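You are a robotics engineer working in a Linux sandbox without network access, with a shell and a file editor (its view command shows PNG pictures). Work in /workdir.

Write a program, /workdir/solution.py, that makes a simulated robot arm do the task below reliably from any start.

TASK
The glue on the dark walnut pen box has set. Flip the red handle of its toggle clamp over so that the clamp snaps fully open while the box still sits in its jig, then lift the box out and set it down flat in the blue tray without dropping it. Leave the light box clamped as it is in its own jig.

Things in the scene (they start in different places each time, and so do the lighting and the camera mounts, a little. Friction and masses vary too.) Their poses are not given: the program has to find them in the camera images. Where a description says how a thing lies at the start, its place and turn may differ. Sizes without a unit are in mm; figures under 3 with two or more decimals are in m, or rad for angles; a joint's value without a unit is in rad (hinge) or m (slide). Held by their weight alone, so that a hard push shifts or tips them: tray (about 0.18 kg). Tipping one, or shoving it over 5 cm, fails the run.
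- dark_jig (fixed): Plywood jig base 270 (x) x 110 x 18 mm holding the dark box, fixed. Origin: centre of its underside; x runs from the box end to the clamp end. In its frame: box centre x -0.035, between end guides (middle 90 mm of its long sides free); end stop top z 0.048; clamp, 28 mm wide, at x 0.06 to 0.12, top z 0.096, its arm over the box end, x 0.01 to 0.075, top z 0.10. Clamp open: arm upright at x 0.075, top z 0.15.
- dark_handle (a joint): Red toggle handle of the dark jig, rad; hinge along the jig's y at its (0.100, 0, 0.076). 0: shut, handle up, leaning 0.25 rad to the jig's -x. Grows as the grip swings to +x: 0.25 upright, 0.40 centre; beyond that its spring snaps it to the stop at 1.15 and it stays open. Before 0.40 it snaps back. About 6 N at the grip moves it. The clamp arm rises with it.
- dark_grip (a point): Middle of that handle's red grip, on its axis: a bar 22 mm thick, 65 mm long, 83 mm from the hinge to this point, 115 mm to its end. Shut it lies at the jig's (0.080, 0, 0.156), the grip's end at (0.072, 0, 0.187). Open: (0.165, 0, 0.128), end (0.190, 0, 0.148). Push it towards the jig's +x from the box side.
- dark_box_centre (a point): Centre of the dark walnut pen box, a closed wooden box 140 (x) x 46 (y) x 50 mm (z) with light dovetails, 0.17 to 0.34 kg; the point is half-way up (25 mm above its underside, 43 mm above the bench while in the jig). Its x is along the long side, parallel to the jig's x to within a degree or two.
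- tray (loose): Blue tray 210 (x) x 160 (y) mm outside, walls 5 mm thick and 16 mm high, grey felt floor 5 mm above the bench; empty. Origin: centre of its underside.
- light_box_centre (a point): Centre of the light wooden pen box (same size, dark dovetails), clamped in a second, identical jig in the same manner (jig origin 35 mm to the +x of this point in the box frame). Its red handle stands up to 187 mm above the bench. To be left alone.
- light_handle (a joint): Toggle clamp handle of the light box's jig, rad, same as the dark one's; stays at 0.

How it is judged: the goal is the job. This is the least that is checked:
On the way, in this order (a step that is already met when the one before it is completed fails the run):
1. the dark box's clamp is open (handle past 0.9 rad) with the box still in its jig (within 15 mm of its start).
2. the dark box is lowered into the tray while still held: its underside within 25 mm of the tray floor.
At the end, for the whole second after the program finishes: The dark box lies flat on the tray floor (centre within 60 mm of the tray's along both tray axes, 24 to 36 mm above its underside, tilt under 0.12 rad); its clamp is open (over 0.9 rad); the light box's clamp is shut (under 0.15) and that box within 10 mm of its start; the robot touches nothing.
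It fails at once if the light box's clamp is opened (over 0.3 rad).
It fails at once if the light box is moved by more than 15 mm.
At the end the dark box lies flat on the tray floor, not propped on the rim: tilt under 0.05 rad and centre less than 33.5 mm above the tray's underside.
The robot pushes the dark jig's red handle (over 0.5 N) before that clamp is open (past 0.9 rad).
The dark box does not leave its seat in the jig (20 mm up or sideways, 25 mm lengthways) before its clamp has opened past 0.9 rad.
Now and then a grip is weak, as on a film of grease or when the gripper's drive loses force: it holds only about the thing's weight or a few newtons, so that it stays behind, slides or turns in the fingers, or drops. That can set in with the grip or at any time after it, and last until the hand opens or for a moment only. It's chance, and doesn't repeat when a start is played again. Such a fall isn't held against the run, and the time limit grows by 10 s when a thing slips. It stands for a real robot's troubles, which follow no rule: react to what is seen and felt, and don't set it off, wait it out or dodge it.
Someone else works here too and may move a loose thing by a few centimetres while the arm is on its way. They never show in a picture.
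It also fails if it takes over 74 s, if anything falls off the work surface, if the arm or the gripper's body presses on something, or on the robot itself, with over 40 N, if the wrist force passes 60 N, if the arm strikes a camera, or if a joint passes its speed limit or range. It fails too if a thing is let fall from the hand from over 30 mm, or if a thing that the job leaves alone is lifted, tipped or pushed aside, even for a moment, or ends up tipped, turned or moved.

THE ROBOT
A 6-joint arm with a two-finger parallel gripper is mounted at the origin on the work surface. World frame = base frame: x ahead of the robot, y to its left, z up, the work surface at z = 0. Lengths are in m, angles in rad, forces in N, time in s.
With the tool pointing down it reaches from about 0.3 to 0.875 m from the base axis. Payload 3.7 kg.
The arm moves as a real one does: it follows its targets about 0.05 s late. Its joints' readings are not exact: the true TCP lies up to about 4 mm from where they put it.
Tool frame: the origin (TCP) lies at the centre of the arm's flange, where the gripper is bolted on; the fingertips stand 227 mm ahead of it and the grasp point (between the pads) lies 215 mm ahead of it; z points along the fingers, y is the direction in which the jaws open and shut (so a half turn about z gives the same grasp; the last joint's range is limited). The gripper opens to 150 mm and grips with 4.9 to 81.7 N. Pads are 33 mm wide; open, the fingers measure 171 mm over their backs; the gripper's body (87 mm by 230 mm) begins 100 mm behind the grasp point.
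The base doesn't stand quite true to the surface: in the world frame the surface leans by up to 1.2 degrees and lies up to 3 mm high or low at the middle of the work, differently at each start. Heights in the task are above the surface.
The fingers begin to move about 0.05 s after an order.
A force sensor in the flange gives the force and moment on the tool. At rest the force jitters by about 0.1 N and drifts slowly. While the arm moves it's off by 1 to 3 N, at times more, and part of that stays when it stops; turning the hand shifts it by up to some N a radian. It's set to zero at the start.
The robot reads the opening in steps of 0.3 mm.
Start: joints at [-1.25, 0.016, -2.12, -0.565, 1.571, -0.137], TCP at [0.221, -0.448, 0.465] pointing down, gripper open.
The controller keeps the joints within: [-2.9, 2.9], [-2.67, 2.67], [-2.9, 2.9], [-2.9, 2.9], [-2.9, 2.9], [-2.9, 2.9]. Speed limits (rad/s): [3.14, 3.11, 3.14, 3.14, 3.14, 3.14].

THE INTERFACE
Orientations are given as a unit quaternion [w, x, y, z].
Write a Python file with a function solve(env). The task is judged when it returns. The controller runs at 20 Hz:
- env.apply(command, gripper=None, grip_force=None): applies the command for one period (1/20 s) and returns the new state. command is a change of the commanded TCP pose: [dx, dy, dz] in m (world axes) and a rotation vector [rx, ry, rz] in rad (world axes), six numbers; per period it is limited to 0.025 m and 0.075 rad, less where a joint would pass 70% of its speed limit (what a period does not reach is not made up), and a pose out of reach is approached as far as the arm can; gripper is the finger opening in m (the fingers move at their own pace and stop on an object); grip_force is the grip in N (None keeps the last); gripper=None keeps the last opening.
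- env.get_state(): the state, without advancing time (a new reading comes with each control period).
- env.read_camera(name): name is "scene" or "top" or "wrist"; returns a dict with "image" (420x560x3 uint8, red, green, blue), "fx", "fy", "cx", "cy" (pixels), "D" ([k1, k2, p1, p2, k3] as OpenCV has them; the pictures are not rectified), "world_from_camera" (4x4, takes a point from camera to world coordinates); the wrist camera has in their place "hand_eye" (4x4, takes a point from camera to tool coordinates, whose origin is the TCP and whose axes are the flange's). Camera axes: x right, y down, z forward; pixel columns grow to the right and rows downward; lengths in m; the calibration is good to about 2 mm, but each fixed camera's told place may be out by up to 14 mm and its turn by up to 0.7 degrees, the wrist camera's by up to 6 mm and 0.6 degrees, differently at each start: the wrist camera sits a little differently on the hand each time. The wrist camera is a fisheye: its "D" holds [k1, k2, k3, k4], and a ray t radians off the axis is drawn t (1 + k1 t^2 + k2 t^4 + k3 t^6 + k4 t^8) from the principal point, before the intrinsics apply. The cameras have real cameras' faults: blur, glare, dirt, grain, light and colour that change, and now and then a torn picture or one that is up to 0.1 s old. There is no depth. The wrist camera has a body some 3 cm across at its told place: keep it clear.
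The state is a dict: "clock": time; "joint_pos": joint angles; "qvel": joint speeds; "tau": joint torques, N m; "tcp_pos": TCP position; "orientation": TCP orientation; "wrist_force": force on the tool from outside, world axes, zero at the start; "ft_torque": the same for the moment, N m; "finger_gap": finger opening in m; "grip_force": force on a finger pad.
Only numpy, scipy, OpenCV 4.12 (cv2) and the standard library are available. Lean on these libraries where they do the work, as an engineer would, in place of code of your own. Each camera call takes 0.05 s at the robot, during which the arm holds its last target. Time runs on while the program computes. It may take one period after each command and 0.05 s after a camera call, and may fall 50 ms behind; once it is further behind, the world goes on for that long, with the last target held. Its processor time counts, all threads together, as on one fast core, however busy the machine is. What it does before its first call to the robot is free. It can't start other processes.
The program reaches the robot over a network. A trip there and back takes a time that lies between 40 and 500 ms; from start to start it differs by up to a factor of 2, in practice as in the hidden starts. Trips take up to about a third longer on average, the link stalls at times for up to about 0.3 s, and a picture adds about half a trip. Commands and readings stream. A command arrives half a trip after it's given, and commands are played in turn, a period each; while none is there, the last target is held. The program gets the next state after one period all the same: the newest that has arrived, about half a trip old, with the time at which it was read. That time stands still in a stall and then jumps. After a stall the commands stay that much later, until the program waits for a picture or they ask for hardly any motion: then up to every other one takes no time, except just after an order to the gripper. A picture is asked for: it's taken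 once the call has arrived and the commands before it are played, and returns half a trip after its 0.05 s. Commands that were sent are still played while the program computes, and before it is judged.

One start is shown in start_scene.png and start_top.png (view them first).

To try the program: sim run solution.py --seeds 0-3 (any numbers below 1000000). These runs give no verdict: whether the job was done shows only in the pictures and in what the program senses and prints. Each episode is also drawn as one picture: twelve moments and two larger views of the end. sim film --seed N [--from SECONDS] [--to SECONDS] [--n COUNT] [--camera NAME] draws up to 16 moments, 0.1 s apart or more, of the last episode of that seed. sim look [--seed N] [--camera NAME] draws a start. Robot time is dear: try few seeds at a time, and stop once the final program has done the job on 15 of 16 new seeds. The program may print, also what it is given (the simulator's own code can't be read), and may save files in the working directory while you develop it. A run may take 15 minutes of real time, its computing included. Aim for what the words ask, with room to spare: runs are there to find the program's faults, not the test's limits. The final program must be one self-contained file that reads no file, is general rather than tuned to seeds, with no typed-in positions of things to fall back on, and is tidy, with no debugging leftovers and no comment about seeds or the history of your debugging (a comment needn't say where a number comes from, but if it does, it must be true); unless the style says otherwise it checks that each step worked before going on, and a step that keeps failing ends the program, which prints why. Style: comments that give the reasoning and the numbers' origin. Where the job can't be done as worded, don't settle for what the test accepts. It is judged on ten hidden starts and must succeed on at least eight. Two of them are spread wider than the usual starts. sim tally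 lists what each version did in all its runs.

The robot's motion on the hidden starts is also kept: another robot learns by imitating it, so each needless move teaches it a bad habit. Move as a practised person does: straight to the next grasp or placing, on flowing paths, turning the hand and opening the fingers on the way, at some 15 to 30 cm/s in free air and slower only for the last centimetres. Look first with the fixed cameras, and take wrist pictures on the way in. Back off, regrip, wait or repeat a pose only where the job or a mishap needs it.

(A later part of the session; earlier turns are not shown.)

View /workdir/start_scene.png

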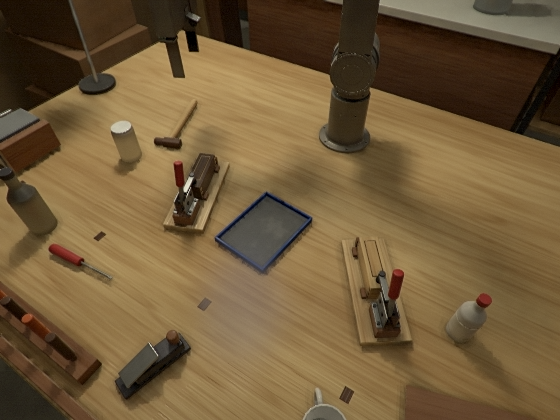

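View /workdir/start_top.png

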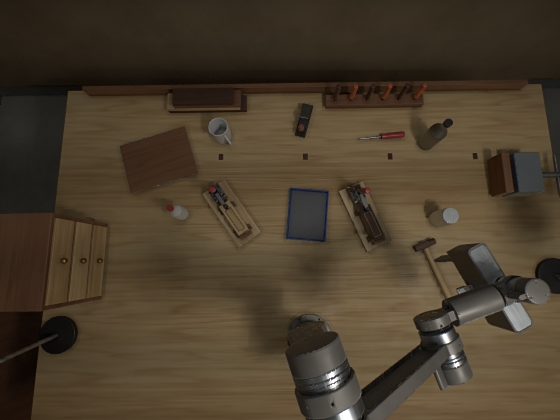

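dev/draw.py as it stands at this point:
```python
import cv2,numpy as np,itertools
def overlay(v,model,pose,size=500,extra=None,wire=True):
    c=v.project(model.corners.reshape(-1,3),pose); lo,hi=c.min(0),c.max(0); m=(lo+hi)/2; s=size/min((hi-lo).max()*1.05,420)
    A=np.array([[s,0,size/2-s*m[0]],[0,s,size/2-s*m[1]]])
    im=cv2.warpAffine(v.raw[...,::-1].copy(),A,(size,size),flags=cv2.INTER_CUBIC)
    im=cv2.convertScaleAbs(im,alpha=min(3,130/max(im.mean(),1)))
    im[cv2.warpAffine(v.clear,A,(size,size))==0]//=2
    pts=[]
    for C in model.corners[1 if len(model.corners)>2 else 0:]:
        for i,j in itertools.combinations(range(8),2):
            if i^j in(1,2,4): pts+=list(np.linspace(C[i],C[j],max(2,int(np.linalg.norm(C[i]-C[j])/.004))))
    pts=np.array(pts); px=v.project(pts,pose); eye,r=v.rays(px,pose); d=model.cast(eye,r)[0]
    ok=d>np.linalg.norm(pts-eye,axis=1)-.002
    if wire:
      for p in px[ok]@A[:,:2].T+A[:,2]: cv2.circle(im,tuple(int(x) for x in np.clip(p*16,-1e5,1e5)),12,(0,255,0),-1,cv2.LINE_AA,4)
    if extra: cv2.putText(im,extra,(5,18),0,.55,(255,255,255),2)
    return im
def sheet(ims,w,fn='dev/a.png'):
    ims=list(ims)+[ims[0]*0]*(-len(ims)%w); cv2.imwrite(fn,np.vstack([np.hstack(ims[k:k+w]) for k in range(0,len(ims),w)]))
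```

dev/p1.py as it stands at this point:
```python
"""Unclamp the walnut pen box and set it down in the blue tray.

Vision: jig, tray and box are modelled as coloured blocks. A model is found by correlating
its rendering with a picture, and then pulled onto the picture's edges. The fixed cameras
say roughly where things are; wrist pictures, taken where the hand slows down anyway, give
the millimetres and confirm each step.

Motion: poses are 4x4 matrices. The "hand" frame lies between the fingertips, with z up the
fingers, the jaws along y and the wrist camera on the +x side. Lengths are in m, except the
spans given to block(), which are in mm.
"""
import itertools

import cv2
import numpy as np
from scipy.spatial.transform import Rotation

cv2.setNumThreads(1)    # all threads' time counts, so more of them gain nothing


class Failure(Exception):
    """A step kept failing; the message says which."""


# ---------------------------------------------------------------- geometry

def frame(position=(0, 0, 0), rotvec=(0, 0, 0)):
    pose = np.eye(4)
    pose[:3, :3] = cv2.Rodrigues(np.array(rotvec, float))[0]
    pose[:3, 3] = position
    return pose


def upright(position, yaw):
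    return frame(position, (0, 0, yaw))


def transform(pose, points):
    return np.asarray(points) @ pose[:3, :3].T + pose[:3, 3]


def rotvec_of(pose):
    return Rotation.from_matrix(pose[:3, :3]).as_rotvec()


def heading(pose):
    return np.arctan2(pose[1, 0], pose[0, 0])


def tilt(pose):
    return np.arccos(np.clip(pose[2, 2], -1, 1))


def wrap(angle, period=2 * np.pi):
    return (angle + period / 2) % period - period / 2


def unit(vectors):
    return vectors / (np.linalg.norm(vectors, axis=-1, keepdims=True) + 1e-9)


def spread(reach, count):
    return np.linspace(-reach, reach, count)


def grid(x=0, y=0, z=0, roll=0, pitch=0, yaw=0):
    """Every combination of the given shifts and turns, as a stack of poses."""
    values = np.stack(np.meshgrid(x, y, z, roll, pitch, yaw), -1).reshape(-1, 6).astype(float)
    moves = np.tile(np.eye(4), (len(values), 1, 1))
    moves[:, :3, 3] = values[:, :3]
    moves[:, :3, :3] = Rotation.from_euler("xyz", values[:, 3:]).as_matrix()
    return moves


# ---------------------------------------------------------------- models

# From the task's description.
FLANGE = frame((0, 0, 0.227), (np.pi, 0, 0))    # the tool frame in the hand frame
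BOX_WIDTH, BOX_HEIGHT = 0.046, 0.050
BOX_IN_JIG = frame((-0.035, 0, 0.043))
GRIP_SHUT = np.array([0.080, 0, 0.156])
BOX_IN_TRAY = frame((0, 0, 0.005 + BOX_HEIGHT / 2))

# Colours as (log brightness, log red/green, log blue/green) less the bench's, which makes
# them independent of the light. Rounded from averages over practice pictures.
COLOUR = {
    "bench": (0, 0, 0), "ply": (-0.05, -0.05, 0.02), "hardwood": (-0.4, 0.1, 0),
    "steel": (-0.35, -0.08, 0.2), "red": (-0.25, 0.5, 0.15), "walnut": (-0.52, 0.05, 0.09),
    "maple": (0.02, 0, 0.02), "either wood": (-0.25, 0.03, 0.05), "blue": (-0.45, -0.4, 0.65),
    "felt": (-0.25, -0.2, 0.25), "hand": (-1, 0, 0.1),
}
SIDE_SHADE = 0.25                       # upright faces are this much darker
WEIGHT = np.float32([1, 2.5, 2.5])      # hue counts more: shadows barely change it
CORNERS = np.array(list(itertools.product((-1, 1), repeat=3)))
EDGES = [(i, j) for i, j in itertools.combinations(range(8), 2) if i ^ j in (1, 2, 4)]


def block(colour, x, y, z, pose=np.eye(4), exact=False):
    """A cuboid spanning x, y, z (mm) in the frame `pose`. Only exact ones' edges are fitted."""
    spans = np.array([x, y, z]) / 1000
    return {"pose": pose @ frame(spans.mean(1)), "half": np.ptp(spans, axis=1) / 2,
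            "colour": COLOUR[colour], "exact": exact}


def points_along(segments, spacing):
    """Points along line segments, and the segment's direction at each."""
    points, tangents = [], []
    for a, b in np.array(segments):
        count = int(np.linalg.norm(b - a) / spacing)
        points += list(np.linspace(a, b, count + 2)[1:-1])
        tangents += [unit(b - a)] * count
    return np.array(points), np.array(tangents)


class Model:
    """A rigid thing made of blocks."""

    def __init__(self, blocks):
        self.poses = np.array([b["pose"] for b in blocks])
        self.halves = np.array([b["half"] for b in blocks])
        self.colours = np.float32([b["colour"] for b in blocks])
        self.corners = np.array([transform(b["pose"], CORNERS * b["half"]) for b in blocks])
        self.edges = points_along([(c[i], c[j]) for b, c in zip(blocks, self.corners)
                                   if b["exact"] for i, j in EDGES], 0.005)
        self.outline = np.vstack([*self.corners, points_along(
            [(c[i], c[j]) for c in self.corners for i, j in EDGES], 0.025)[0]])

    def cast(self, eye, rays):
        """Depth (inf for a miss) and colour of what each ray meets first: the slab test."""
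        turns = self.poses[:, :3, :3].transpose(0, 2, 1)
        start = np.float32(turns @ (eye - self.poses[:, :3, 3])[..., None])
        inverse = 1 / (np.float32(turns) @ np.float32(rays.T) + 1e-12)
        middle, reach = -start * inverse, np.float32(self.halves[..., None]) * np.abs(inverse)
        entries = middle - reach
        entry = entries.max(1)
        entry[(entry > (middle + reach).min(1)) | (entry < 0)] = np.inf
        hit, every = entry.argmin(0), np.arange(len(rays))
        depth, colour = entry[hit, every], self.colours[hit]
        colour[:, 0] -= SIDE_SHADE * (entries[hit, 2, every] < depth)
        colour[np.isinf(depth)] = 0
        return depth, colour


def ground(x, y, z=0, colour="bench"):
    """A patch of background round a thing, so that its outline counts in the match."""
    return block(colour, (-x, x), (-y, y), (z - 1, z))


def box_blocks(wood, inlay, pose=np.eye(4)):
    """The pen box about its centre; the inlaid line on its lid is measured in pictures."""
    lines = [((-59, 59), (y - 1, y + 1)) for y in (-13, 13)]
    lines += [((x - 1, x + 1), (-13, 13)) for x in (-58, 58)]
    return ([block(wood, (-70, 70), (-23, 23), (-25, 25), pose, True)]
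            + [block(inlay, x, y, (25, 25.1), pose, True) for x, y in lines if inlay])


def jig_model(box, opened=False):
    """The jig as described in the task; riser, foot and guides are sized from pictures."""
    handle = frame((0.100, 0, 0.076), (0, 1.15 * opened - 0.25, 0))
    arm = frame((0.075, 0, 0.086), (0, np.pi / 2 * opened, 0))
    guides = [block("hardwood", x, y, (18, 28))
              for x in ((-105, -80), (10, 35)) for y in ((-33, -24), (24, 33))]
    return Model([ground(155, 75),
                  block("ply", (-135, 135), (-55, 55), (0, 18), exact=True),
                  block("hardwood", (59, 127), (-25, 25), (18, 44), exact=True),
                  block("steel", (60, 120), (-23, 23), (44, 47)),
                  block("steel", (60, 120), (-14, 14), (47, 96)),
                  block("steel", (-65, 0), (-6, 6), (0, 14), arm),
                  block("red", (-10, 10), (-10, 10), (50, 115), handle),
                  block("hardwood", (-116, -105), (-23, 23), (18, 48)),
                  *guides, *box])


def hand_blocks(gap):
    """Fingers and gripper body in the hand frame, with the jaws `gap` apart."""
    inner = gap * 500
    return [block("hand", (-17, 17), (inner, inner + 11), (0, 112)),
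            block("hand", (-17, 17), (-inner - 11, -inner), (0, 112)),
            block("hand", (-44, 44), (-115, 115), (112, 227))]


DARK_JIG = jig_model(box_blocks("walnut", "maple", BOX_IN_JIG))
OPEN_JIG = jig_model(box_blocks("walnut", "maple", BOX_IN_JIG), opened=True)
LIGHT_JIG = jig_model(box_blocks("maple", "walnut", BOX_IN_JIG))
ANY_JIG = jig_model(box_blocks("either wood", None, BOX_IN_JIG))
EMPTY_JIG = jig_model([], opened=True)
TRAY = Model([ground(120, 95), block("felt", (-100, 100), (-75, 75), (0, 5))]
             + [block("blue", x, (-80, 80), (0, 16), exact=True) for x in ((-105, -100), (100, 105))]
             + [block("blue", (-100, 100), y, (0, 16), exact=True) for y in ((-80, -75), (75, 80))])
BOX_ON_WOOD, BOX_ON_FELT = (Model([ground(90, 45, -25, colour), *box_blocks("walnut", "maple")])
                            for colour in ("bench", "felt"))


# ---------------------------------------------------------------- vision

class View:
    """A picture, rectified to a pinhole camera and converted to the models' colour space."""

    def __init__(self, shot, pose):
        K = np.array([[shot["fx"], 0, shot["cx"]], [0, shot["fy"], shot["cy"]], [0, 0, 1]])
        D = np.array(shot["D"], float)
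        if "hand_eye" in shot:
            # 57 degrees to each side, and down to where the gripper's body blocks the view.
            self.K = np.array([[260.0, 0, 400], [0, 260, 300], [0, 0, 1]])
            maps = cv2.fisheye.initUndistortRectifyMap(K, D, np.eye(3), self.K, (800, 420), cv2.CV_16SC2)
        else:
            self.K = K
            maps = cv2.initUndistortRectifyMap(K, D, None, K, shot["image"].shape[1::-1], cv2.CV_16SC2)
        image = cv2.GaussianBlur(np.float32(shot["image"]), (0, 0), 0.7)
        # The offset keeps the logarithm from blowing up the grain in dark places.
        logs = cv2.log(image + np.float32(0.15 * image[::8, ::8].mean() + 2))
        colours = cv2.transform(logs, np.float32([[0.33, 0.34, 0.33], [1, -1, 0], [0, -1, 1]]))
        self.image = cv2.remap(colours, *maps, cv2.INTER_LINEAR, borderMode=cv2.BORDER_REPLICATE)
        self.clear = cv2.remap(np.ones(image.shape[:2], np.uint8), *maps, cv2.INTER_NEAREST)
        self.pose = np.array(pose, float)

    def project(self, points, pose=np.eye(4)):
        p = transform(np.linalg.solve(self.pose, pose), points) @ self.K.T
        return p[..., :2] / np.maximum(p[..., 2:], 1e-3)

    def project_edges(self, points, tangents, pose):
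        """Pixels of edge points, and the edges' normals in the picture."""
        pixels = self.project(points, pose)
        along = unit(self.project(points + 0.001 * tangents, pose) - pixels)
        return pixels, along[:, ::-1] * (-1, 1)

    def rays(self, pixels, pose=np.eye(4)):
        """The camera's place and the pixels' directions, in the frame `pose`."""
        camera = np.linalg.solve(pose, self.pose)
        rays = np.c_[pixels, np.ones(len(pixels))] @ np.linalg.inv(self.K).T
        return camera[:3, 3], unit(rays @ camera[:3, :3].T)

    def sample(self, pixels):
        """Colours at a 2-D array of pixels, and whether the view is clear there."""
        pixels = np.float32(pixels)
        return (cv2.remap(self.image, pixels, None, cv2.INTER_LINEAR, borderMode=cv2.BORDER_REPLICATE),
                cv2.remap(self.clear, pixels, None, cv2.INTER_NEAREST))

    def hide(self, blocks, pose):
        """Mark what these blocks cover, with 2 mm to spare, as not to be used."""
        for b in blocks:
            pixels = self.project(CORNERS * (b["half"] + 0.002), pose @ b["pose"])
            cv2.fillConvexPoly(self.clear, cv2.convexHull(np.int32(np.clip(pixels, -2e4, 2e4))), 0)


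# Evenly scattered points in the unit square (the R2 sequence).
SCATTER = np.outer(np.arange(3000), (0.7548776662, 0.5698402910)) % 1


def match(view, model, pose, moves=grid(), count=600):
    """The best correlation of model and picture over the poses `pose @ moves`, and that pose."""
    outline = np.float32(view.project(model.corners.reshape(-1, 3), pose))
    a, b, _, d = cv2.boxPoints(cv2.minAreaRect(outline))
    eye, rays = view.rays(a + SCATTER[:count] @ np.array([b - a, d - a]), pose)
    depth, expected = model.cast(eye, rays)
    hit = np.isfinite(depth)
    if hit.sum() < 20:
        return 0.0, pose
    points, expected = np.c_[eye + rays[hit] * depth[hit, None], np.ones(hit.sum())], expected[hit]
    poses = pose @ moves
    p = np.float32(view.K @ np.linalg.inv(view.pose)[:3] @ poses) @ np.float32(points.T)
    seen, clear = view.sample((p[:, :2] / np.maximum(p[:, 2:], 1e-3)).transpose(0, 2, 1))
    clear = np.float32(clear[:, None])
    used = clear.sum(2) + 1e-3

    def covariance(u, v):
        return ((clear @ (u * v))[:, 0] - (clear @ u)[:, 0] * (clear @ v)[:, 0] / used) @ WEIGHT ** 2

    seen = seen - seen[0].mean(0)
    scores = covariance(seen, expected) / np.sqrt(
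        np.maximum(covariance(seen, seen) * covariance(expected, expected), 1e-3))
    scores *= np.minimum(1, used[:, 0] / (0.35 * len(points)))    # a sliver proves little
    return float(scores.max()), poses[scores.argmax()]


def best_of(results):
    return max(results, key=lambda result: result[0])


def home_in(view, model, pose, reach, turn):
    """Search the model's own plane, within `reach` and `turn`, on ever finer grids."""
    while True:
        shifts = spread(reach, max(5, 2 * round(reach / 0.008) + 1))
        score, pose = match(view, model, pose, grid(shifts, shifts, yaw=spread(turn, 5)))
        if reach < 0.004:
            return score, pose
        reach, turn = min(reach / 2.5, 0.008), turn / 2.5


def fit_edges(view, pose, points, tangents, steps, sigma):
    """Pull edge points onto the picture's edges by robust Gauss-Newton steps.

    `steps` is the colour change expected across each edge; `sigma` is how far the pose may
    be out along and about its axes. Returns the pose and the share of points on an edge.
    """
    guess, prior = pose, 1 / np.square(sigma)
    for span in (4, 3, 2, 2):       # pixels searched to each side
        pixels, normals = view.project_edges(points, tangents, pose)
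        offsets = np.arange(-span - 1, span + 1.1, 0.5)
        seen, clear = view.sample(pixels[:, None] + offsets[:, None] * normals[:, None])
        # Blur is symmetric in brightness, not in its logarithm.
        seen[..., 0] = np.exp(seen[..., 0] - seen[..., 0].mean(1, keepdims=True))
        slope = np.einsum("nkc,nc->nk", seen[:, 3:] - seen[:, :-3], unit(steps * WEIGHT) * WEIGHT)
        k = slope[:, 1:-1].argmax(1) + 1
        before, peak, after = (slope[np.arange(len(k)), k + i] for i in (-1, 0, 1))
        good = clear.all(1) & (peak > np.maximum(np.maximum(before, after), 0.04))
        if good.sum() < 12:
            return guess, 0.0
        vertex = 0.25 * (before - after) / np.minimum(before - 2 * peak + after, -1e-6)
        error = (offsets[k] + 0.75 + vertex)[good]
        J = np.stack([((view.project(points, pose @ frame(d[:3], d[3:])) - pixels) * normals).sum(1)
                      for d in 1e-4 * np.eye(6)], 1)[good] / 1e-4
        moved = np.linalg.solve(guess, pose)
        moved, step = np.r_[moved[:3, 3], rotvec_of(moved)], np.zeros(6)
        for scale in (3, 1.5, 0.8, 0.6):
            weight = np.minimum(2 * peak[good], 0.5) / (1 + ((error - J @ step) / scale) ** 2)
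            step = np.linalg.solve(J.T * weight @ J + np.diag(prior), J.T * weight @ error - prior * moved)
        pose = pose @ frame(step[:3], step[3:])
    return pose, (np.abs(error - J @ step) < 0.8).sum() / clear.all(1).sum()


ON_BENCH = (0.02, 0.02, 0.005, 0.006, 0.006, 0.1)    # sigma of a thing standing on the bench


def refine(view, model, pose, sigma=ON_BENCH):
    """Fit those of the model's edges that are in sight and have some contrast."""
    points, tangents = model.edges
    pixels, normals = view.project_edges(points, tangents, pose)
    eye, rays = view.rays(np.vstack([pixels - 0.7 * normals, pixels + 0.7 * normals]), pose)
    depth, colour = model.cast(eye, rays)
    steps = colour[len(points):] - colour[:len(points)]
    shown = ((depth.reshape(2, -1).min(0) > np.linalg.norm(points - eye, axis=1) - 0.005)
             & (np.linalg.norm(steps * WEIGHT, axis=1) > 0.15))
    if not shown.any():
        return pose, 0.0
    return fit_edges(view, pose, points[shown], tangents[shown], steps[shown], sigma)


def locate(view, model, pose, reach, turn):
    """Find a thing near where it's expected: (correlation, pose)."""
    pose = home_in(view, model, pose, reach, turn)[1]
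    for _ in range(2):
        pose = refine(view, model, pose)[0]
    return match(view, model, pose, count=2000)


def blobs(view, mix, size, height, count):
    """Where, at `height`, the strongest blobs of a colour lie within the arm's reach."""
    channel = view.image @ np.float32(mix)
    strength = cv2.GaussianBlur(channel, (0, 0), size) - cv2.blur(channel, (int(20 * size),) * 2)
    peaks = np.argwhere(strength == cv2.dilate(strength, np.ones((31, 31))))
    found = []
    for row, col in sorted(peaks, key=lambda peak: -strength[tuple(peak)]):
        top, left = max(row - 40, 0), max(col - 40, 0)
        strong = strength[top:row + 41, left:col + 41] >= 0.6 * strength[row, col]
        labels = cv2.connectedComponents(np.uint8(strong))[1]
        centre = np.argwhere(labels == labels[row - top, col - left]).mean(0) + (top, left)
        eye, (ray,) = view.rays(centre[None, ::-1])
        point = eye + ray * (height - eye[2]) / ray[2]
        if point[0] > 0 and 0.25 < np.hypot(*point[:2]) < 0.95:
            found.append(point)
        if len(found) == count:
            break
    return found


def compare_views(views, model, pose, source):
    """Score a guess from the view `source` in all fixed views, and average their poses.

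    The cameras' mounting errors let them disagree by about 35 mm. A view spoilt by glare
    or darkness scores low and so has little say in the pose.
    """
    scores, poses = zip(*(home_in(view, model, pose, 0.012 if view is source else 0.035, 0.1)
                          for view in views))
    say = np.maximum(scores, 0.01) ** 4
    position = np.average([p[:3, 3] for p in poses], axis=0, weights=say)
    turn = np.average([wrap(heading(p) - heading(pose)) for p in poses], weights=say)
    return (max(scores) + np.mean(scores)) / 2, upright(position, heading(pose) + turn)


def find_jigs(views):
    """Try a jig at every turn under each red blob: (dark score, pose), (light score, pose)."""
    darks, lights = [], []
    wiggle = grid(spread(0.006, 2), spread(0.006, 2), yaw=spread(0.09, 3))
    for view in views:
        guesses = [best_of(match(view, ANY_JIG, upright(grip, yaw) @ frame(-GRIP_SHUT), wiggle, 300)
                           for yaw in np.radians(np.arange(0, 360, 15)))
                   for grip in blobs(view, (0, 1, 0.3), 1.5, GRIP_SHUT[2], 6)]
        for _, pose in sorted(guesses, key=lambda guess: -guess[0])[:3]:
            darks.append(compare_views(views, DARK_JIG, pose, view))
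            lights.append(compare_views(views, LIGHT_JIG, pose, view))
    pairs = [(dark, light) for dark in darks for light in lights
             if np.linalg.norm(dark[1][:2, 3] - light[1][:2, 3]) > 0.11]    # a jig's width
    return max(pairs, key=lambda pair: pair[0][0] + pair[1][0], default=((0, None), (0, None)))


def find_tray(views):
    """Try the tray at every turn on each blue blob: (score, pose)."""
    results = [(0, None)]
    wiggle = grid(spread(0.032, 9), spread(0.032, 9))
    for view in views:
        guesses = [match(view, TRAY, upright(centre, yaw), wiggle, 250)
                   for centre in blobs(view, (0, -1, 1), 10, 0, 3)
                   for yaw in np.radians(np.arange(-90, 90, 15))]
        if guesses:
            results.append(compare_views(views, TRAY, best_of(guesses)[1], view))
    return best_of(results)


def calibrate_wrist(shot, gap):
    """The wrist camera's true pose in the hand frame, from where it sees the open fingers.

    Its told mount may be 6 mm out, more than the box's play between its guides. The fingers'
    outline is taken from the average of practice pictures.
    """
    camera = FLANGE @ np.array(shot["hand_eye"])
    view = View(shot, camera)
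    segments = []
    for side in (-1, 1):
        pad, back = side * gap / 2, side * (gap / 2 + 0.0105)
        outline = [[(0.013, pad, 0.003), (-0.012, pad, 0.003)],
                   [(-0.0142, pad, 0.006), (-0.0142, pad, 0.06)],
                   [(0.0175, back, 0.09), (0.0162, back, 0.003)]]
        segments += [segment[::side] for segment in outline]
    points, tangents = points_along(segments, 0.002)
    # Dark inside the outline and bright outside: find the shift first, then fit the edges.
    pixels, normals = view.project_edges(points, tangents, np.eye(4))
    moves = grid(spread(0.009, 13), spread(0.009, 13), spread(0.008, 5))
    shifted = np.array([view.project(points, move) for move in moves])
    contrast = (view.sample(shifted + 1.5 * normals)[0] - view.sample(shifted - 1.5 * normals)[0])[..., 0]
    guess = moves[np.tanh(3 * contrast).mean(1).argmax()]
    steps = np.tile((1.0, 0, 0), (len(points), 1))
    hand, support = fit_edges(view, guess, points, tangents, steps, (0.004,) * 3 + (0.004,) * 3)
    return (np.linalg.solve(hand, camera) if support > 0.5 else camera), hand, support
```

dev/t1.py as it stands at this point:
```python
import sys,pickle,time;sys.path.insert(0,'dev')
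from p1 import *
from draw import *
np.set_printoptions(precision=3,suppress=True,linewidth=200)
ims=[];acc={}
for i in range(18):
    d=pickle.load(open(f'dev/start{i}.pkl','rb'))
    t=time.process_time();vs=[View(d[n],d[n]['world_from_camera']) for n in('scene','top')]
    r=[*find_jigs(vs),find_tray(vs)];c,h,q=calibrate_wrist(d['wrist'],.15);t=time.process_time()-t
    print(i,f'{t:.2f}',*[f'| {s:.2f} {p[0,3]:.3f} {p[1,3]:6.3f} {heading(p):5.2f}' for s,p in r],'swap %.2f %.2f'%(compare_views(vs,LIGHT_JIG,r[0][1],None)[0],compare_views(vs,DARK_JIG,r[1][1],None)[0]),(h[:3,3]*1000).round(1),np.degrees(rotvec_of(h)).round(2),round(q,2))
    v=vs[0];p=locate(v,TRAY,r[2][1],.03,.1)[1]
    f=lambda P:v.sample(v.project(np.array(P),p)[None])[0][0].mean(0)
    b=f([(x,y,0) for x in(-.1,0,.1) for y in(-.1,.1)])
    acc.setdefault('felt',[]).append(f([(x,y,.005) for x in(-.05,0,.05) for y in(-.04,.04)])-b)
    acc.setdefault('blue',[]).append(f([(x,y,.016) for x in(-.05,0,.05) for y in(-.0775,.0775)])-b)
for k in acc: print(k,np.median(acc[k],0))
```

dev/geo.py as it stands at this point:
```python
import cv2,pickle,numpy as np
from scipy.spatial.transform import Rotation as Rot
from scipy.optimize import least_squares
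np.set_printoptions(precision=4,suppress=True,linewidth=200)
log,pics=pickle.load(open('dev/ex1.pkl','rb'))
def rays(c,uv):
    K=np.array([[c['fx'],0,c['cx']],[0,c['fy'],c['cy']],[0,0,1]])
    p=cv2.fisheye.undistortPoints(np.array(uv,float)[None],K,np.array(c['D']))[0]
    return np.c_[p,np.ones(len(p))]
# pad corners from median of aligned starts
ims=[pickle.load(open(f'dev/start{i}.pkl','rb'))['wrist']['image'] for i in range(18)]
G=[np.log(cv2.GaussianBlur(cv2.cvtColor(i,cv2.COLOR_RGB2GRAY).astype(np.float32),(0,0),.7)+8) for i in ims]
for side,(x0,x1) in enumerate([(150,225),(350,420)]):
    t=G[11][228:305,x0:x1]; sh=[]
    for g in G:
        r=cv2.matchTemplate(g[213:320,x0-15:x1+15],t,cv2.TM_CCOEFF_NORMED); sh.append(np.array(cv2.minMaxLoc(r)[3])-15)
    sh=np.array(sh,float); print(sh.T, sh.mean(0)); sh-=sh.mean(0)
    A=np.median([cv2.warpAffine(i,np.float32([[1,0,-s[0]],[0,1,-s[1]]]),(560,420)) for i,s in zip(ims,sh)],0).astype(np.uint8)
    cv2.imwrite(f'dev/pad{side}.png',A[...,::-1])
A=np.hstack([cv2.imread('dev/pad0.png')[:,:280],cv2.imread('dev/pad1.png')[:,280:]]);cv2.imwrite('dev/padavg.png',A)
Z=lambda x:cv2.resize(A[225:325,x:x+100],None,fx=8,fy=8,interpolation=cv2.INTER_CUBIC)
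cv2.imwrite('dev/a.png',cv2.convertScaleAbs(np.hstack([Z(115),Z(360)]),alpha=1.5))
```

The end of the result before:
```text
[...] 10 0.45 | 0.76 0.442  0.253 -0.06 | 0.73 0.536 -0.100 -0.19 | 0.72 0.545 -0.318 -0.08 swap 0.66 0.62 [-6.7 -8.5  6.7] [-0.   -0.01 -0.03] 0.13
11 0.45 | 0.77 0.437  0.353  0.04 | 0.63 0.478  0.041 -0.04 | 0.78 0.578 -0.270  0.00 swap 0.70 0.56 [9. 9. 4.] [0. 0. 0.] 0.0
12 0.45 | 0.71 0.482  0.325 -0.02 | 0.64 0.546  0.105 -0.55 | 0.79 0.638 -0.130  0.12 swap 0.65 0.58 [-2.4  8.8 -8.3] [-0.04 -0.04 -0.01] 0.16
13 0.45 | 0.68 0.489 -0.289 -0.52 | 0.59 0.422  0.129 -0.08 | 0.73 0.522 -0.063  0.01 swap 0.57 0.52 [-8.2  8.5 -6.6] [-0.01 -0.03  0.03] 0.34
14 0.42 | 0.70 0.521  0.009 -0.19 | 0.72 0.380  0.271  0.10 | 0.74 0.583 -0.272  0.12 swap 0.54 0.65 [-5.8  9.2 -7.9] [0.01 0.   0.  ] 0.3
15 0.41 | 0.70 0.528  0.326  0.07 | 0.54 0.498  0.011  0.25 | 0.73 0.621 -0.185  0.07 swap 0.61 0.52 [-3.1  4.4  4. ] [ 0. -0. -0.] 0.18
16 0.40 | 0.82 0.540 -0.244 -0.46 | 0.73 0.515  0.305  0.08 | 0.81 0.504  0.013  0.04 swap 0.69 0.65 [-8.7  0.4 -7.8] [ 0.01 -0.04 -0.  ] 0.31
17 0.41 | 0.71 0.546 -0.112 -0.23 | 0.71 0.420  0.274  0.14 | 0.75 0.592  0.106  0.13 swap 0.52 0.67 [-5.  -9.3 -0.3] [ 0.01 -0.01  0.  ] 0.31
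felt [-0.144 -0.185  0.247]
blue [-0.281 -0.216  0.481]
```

```bash
cd /workdir; sed -i 's/segment\[::side\]/segment[::-side]/; s/"blue": (-0.45, -0.4, 0.65)/"blue": (-0.3, -0.25, 0.55)/; s/"felt": (-0.25, -0.2, 0.25)/"felt": (-0.15, -0.2, 0.25)/' dev/p1.py
cat > dev/hook.py <<'E'
import cv2,numpy as np
def hook(M):
    old=M.View.__init__
    def init(self,shot,pose):
        old(self,shot,pose)
        K=np.array([[shot["fx"],0,shot["cx"]],[0,shot["fy"],shot["cy"]],[0,0,1]]);D=np.array(shot['D'],float)
        m=cv2.fisheye.initUndistortRectifyMap(K,D,np.eye(3),self.K,self.clear.shape[::-1],cv2.CV_16SC2) if 'hand_eye' in shot else cv2.initUndistortRectifyMap(K,D,None,K,(560,420),cv2.CV_16SC2)
        self.raw=cv2.remap(shot['image'],*m,cv2.INTER_LINEAR)
    M.View.__init__=init
E
sed -i 's/^from draw import \*/from draw import *\nimport p1,hook;hook.hook(p1)/; s/^for k in acc.*/sheet(ims,8)/' dev/t1.py
sed -i 's/^    v=vs\[0\];p=/    ims+=[overlay(v,LIGHT_JIG,home_in(v,LIGHT_JIG,r[1][1],.025,0.001)[1],270,str(i)) for v in vs]\n&/' dev/t1.py
export OMP_NUM_THREADS=1 OPENBLAS_NUM_THREADS=1; python3 dev/t1.py | cut -d'|' -f4
```

View /workdir/dev/a.png

```text
 0.80 0.578 -0.164  0.02 swap 0.68 0.64 [-2.2  3.4  0.4] [0.09 0.04 0.12] 1.0
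 0.81 0.434 -0.349 -0.20 swap 0.61 0.64 [-3.1 -1.9  1. ] [0.23 0.02 0.25] 0.98
 0.78 0.379  0.301 -0.14 swap 0.56 0.53 [-4.1 -1.7 -1.3] [-0.18 -0.05 -0.2 ] 0.87
 0.83 0.570  0.108 -0.10 swap 0.69 0.60 [ 4.4 -1.9 -3.3] [-0.11 -0.03 -0.12] 1.0
 0.81 0.633  0.224 -0.01 swap 0.62 0.62 [ 1.4 -0.6 -5.2] [0.14 0.04 0.24] 0.95
 0.69 0.484 -0.281  0.01 swap 0.62 0.62 [ 0.3 -0.4  1.8] [0.1  0.03 0.13] 0.98
 0.82 0.572 -0.014 -0.09 swap 0.62 0.56 [-0.3 -2.3  3.9] [0.11 0.04 0.15] 1.0
 0.79 0.578 -0.327 -0.11 swap 0.65 0.65 [-1.4  1.2  0.6] [-0.21  0.03 -0.23] 1.0
 0.79 0.538 -0.291 -0.09 swap 0.66 0.66 [-0.3  0.7  0.8] [0.04 0.12 0.17] 1.0
 0.84 0.604 -0.307 -0.17 swap 0.41 0.66 [ 0.4 -3.2  1.2] [-0.07 -0.16 -0.01] 1.0
 0.77 0.545 -0.318 -0.08 swap 0.66 0.62 [-3.1  3.3 -3.4] [ 0.14 -0.01  0.15] 1.0
 0.82 0.578 -0.269  0.00 swap 0.70 0.56 [1.8 0.3 3.1] [ 0.03 -0.02  0.  ] 1.0
 0.84 0.639 -0.130  0.12 swap 0.65 0.58 [ 0.3 -3.9  2.2] [-0.15 -0.15 -0.1 ] 1.0
 0.77 0.523 -0.063  0.01 swap 0.57 0.52 [-4.6 -2.8 -2.5] [-0.18 -0.02 -0.1 ] 0.98
 0.78 0.583 -0.272  0.11 swap 0.54 0.65 [-2.3 -1.7  0.5] [ 0.07 -0.05  0.1 ] 0.97
 0.78 0.622 -0.184  0.07 swap 0.61 0.52 [-3.2  0.3  2.7] [-0.13  0.03 -0.11] 0.99
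 0.84 0.504  0.014  0.04 swap 0.69 0.65 [3.6 0.2 3.5] [-0.2  -0.06 -0.24] 0.99
 0.78 0.592  0.106  0.13 swap 0.52 0.67 [0.6 5.1 3.5] [0.06 0.13 0.05] 0.99
```

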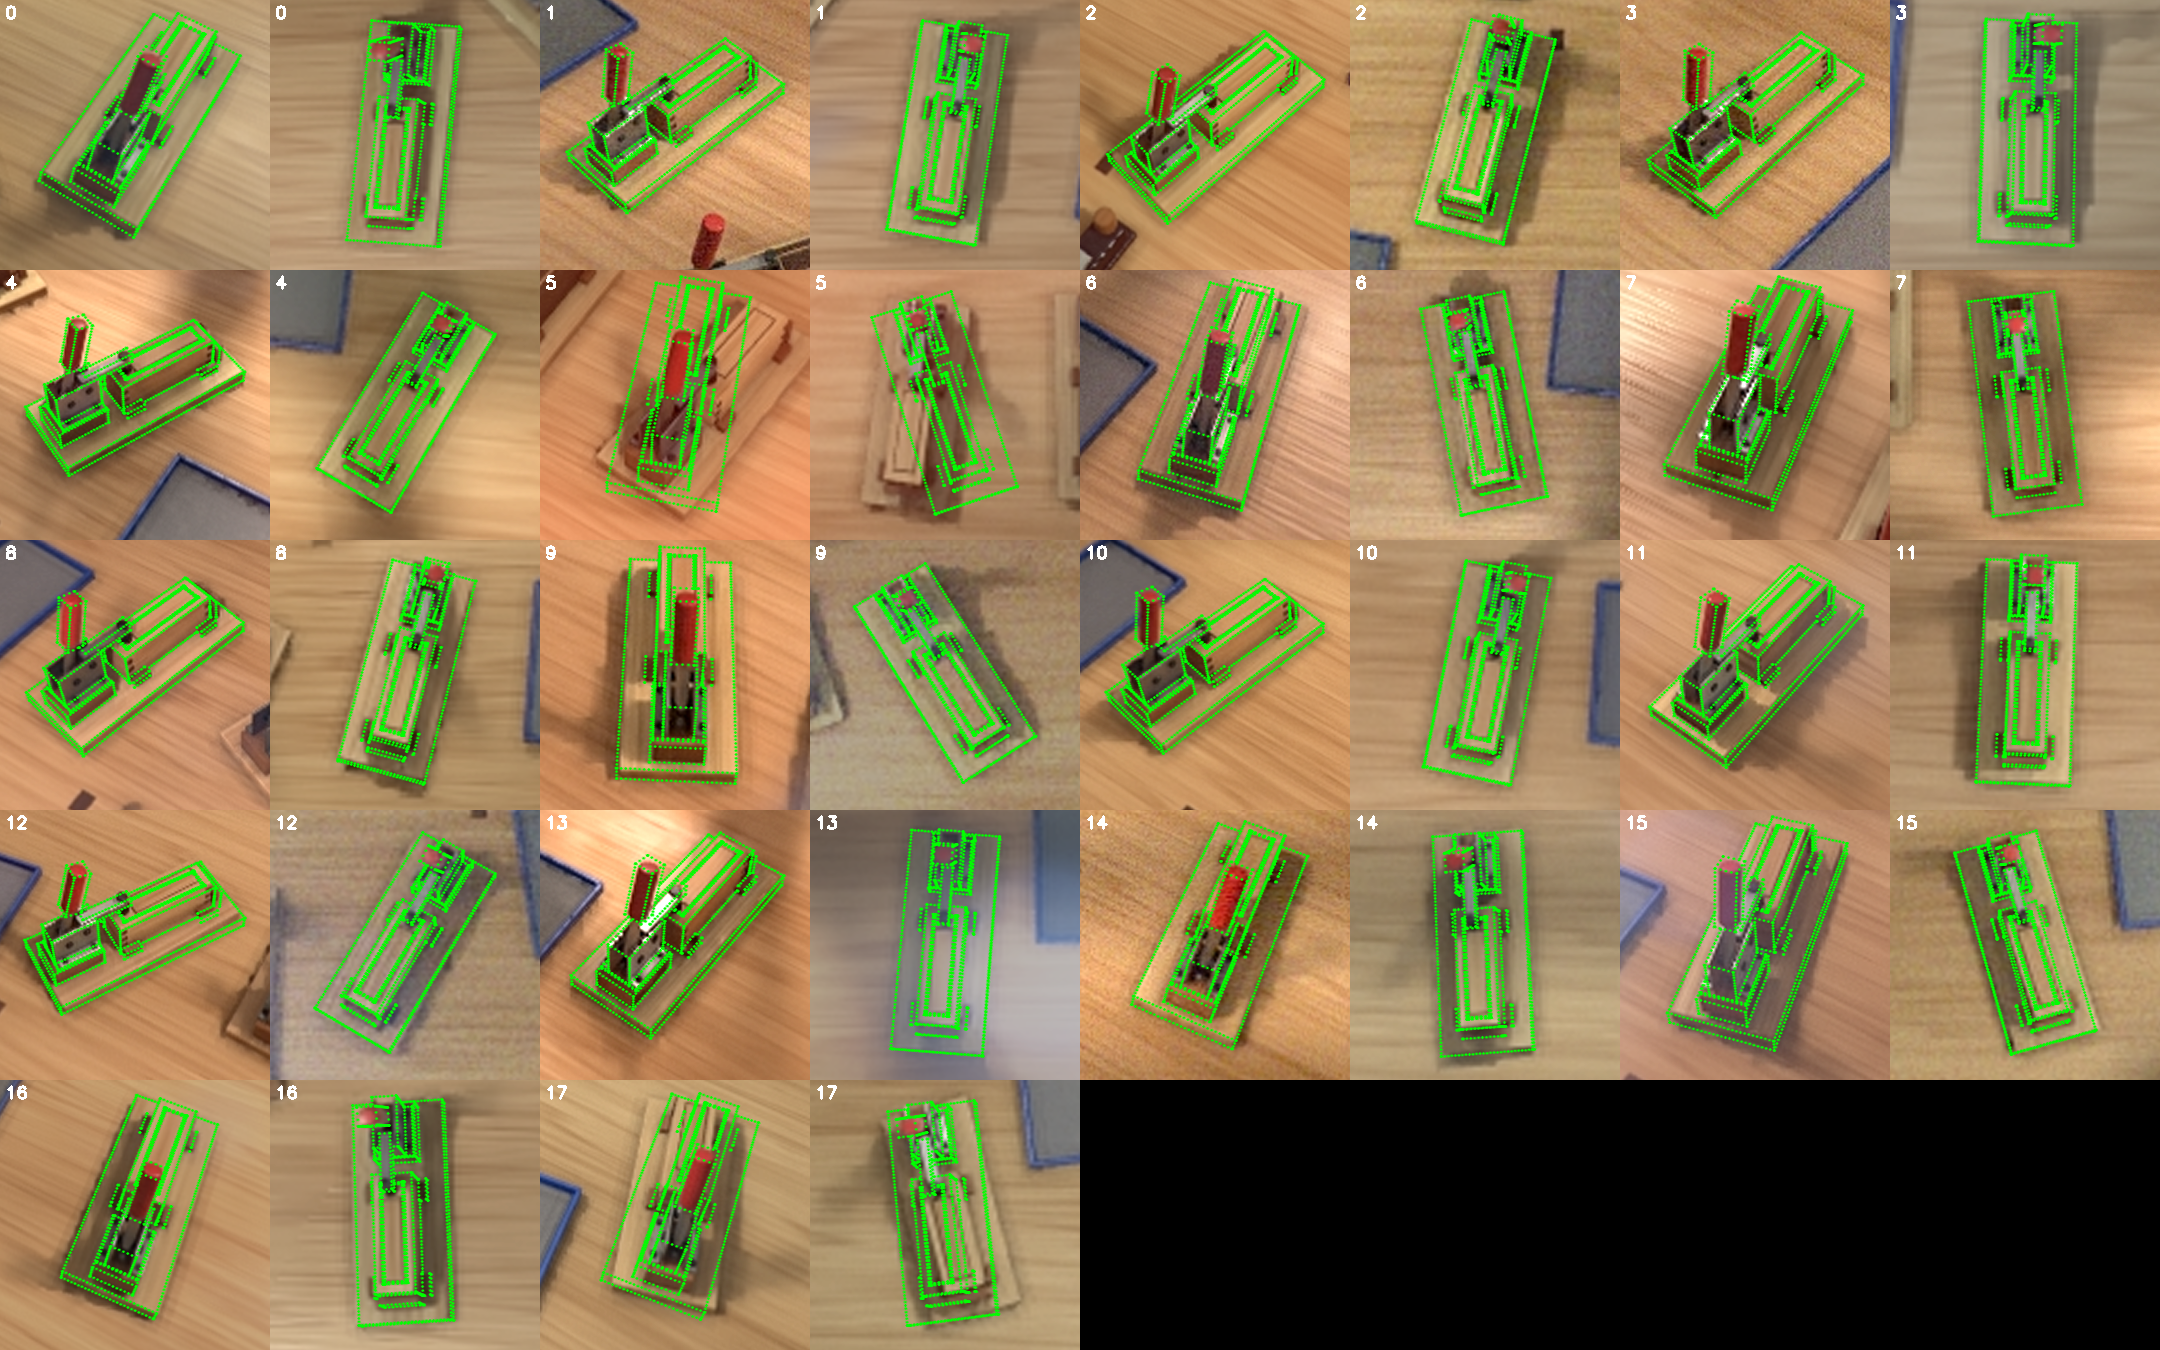

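```bash
cd /workdir; python3 - <<'E'
s=open('dev/p1.py').read()
a=s.index('def find_jigs');b=s.index('    pairs = [')
s=s[:a]+'''def find_jigs(views):
    """Try a jig at every turn under each red blob: (dark score, pose), (light score, pose)."""
    darks, lights = [], []
    wiggle = grid(spread(0.006, 3), spread(0.006, 3), yaw=spread(0.09, 3))
    for view in views:
        grips = blobs(view, (0, 1, 0.3), 1.5, GRIP_SHUT[2], 6)
        for model, results in ((DARK_JIG, darks), (LIGHT_JIG, lights)):
            guesses = [best_of(match(view, model, upright(grip, yaw) @ frame(-GRIP_SHUT), wiggle, 300)
                               for yaw in np.radians(np.arange(0, 360, 15))) for grip in grips]
            guesses.sort(key=lambda guess: -guess[0])
            results += [compare_views(views, model, pose, view) for _, pose in guesses[:3]]
    global DBG; DBG=darks,lights
'''+s[b:]
s=s.replace('ANY_JIG = jig_model(box_blocks("either wood", None, BOX_IN_JIG))\n','').replace(' "either wood": (-0.25, 0.03, 0.05),','').replace(' for x, y in lines if inlay]',' for x, y in lines]')
open('dev/p1.py','w').write(s)
E
cat > dev/t3.py <<'E'
import sys,pickle,time;sys.path.insert(0,'dev')
from p1 import *
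import p1
for i in range(18):
    d=pickle.load(open(f'dev/start{i}.pkl','rb'))
    t=time.process_time();vs=[View(d[n],d[n]['world_from_camera']) for n in('scene','top')]
    r=find_jigs(vs);t=time.process_time()-t
    o=''
    for m,L,k in zip((DARK_JIG,LIGHT_JIG),p1.DBG,r):
        F=[c for c in L if min(np.linalg.norm(c[1][:2,3]-x[1][:2,3]) for x in r)>.06]
        f=best_of(F) if F else None
        e=lambda p:' '.join('%.2f'%refine(v,m,locate(v,m,p,.025,.1)[1])[1] for v in vs)
        o+=f'| {k[0]:.2f} yaw {heading(k[1]):5.2f} e {e(k[1])}  false {f[0]:.2f} e {e(f[1])} '
    print(i,f'{t:.2f}',o)
E
export OMP_NUM_THREADS=1 OPENBLAS_NUM_THREADS=1; python3 dev/t3.py
```

```text
0 0.44 | 0.76 yaw  0.80 e 0.60 0.70  false 0.45 e 0.00 0.11 | 0.71 yaw -0.09 e 0.55 0.88  false 0.51 e 0.16 0.12 
1 0.45 | 0.72 yaw -0.65 e 0.62 0.65  false 0.48 e 0.11 0.07 | 0.71 yaw -0.19 e 0.62 0.73  false 0.54 e 0.15 0.00 
2 0.41 | 0.73 yaw -0.63 e 0.59 0.62  false 0.46 e 0.08 0.26 | 0.64 yaw -0.24 e 0.51 0.94  false 0.60 e 0.13 0.21 
3 0.45 | 0.75 yaw -0.15 e 0.51 0.64  false 0.53 e 0.13 0.10 | 0.70 yaw -0.07 e 0.66 0.88  false 0.55 e 0.22 0.17 
4 0.42 | 0.78 yaw -0.48 e 0.71 0.47  false 0.47 e 0.10 0.11 | 0.67 yaw -0.44 e 0.67 0.92  false 0.60 e 0.10 0.18 
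5 0.45 | 0.73 yaw  0.05 e 0.80 0.50  false 0.50 e 0.05 0.31 | 0.61 yaw  0.29 e 0.17 0.35  false 0.50 e 0.05 0.10 
6 0.46 | 0.77 yaw -0.44 e 0.76 0.68  false 0.54 e 0.12 0.17 | 0.67 yaw  0.19 e 0.61 0.84  false 0.55 e 0.12 0.21 
7 0.48 | 0.75 yaw  0.05 e 0.66 0.62  false 0.46 e 0.06 0.26 | 0.70 yaw  0.14 e 0.79 0.93  false 0.51 e 0.04 0.16 
8 0.49 | 0.80 yaw -0.41 e 0.64 0.60  false 0.51 e 0.07 0.16 | 0.75 yaw -0.25 e 0.74 0.88  false 0.66 e 0.11 0.27 
9 0.46 | 0.56 yaw  0.34 e 0.55 0.76  false 0.44 e 0.07 0.13 | 0.75 yaw  0.54 e 0.76 0.85  false 0.54 e 0.18 0.12 
10 0.45 | 0.76 yaw -0.05 e 0.55 0.72  false 0.38 e 0.06 0.14 | 0.73 yaw -0.19 e 0.66 0.91  false 0.49 e 0.06 0.16 
11 0.45 | 0.77 yaw  0.04 e 0.70 0.68  false 0.32 e 0.07 0.14 | 0.63 yaw -0.05 e 0.53 0.95  false 0.37 e 0.08 0.00 
12 0.44 | 0.71 yaw -0.02 e 0.58 0.72  false 0.59 e 0.48 0.44 | 0.59 yaw -1.33 e 0.14 0.23  false 0.50 e 0.05 0.09 
13 0.43 | 0.68 yaw -0.52 e 0.73 0.39  false 0.49 e 0.13 0.12 | 0.60 yaw -0.11 e 0.62 0.82  false 0.53 e 0.06 0.16 
14 0.43 | 0.71 yaw -0.19 e 0.60 0.41  false 0.49 e 0.15 0.12 | 0.66 yaw -0.31 e 0.19 0.26  false 0.64 e 0.10 0.15 
15 0.44 | 0.70 yaw  0.07 e 0.62 0.65  false 0.40 e 0.11 0.20 | 0.56 yaw  0.27 e 0.67 0.89  false 0.54 e 0.05 0.30 
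16 0.43 | 0.82 yaw -0.46 e 0.68 0.59  false 0.51 e 0.10 0.26 | 0.73 yaw  0.08 e 0.50 0.65  false 0.57 e 0.07 0.09 
17 0.45 | 0.71 yaw -0.23 e 0.66 0.68  false 0.50 e 0.12 0.13 | 0.71 yaw  0.27 e 0.62 0.82  false 0.52 e 0.04 0.14
```

```bash
cd /workdir; python3 - <<'E'
s=open('dev/p1.py').read()
a=s.index('def locate');b=s.index('def blobs')
s=s[:a]+'''def confirm(view, model, pose, sigma=ON_BENCH):
    """Fit a close guess: (score, pose), the score being half colours and half edges.

    In practice pictures true fits score about 0.55 to 0.8, and clutter under 0.45.
    """
    for _ in range(2):
        pose, support = refine(view, model, pose, sigma)
    return (match(view, model, pose, count=1000)[0] + support) / 2, pose


def locate(view, model, pose, reach, turn):
    """Find a thing near where it's expected: (score, pose)."""
    return confirm(view, model, home_in(view, model, pose, reach, turn)[1])


'''+s[b:]
s=s.replace('''zip(*(home_in(view, model, pose, 0.012 if view is source else 0.035, 0.1)
                          for view in views))''','''zip(*(locate(view, model, pose, 0.003 if view is source else 0.035, 0.04)
                          for view in views))''')
a=s.index('            guesses = [best_of(match(view, model, upright(grip');b=s.index('    pairs = [')
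s=s[:a]+'''            fits = []
            for grip in grips:
                # A shadow can pass for the box, so the edges decide among the best few turns.
                guesses = [match(view, model, upright(grip, yaw) @ frame(-GRIP_SHUT), wiggle, 300)
                           for yaw in np.radians(np.arange(0, 360, 15))]
                fits.append(best_of(confirm(view, model, pose) for _, pose in ranked(guesses)[:4]))
            results += [compare_views(views, model, pose, view) for _, pose in ranked(fits)[:2]]
    global DBG; DBG=darks,lights
'''+s[b:]
s=s.replace('''def best_of(results):
    return max(results, key=lambda result: result[0])
''','''def ranked(results):
    return sorted(results, key=lambda result: -result[0])


def best_of(results):
    return ranked(results)[0]
''').replace('GRIP_SHUT[2], 6)','GRIP_SHUT[2], 5)').replace('compare_views(views, TRAY, best_of(guesses)[1], view)','compare_views(views, TRAY, locate(view, TRAY, best_of(guesses)[1], 0.012, 0.15)[1], view)')
open('dev/p1.py','w').write(s)
t=open('dev/t3.py').read()
t=t.replace("f=best_of(F) if F else None","f=best_of(F) if F else (0,)").replace(" e {e(k[1])}","").replace(" e {e(f[1])}","").replace("print(i,f'{t:.2f}',o)","print(i,f'{t:.2f}',o,'tray %.2f'%find_tray(vs)[0],'swap %.2f %.2f'%(compare_views(vs,LIGHT_JIG,r[0][1],None)[0],compare_views(vs,DARK_JIG,r[1][1],None)[0]),'single',[(round(q[0][0],2),int(1e3*np.linalg.norm(q[0][1][:2,3]-r[0][1][:2,3]))) for q in map(find_jigs,(vs[:1],vs[1:]))])")
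open('dev/t3.py','w').write(t)
E
export OMP_NUM_THREADS=1 OPENBLAS_NUM_THREADS=1; python3 dev/t3.py
cat > dev/bottle.py <<'E'
import sys,pickle;sys.path.insert(0,'dev')
from p1 import *
log,pics=pickle.load(open('dev/ex1.pkl','rb'))
A=[];B=[]
for i,uv in [(3,(152,162)),(6,(125,183)),(7,(84,181)),(9,(88,91))]:
    n,c,s=pics[i];T=frame(s['tcp_pos'],Rotation.from_quat(s['orientation'],scalar_first=True).as_rotvec())@c['hand_eye']
    K=np.array([[c['fx'],0,c['cx']],[0,c['fy'],c['cy']],[0,0,1]]);r=unit(T[:3,:3]@[*cv2.fisheye.undistortPoints(np.array([[uv]],float),K,np.array(c['D']))[0,0],1])
    M=np.eye(3)-np.outer(r,r);A.append(M);B.append(M@T[:3,3])
print(np.linalg.lstsq(np.vstack(A),np.hstack(B))[:2])
E
python3 dev/bottle.py
```

```text
0 0.87 | 0.69 yaw  0.81  false 0.00 | 0.73 yaw -0.09  false 0.00  tray 0.82 swap 0.56 0.56 single [(np.float64(0.67), 11), (np.float64(0.69), 10)]
1 0.86 | 0.67 yaw -0.65  false 0.00 | 0.68 yaw -0.18  false 0.00  tray 0.80 swap 0.55 0.61 single [(np.float64(0.7), 5), (np.float64(0.58), 13)]
2 0.92 | 0.67 yaw -0.63  false 0.44 | 0.71 yaw -0.22  false 0.29  tray 0.69 swap 0.51 0.51 single [(np.float64(0.68), 12), (np.float64(0.64), 12)]
3 0.90 | 0.64 yaw -0.17  false 0.00 | 0.73 yaw -0.07  false 0.00  tray 0.77 swap 0.55 0.58 single [(np.float64(0.64), 4), (np.float64(0.61), 5)]
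4 0.90 | 0.70 yaw -0.46  false 0.00 | 0.76 yaw -0.44  false 0.35  tray 0.79 swap 0.61 0.65 single [(np.float64(0.74), 4), (np.float64(0.59), 6)]
5 0.94 | 0.72 yaw  0.03  false 0.32 | 0.73 yaw -0.10  false 0.00  tray 0.65 swap 0.66 0.48 single [(np.float64(0.78), 2), (np.float64(0.55), 9)]
6 0.92 | 0.74 yaw -0.43  false 0.00 | 0.73 yaw  0.18  false 0.00  tray 0.81 swap 0.66 0.48 single [(np.float64(0.76), 9), (np.float64(0.68), 11)]
7 0.89 | 0.70 yaw  0.04  false 0.00 | 0.79 yaw  0.14  false 0.00  tray 0.77 swap 0.56 0.54 single [(np.float64(0.7), 4), (np.float64(0.65), 7)]
8 0.89 | 0.70 yaw -0.40  false 0.00 | 0.76 yaw -0.24  false 0.00  tray 0.77 swap 0.58 0.59 single [(np.float64(0.74), 2), (np.float64(0.6), 7)]
9 0.91 | 0.61 yaw  0.32  false 0.00 | 0.76 yaw  0.53  false 0.28  tray 0.81 swap 0.50 0.58 single [(np.float64(0.4), 29), (np.float64(0.66), 3)]
10 0.89 | 0.69 yaw -0.05  false 0.00 | 0.76 yaw -0.19  false 0.00  tray 0.75 swap 0.55 0.59 single [(np.float64(0.66), 5), (np.float64(0.7), 3)]
11 0.92 | 0.73 yaw  0.03  false 0.00 | 0.70 yaw -0.05  false 0.00  tray 0.86 swap 0.58 0.54 single [(np.float64(0.75), 3), (np.float64(0.68), 3)]
12 0.92 | 0.66 yaw -0.03  false 0.00 | 0.66 yaw -0.50  false 0.00  tray 0.85 swap 0.56 0.49 single [(np.float64(0.68), 5), (np.float64(0.58), 11)]
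13 0.81 | 0.64 yaw -0.48  false 0.24 | 0.64 yaw -0.07  false 0.26  tray 0.78 swap 0.58 0.44 single [(np.float64(0.73), 1), (np.float64(0.39), 12)]
14 0.78 | 0.61 yaw -0.19  false 0.00 | 0.73 yaw  0.10  false 0.36  tray 0.84 swap 0.50 0.47 single [(np.float64(0.67), 2), (np.float64(0.45), 14)]
(array([0.47162684, 0.52852668, 0.13659184]), array([5.25033422e-07]))
Traceback (most recent call last):
  File "/workdir/dev/t3.py", line 14, in <module>
    print(i,f'{t:.2f}',o,'tray %.2f'%find_tray(vs)[0],'swap %.2f %.2f'%(compare_views(vs,LIGHT_JIG,r[0][1],None)[0],compare_views(vs,DARK_JIG,r[1][1],None)[0]),'single',[(round(q[0][0],2),int(1e3*np.linalg.norm(q[0][1][:2,3]-r[0][1][:2,3]))) for q in map(find_jigs,(vs[:1],vs[1:]))])
                                                                                                                                                                                                                   ~~~~~~~^^^^^^
TypeError: 'NoneType' object is not subscriptable
```

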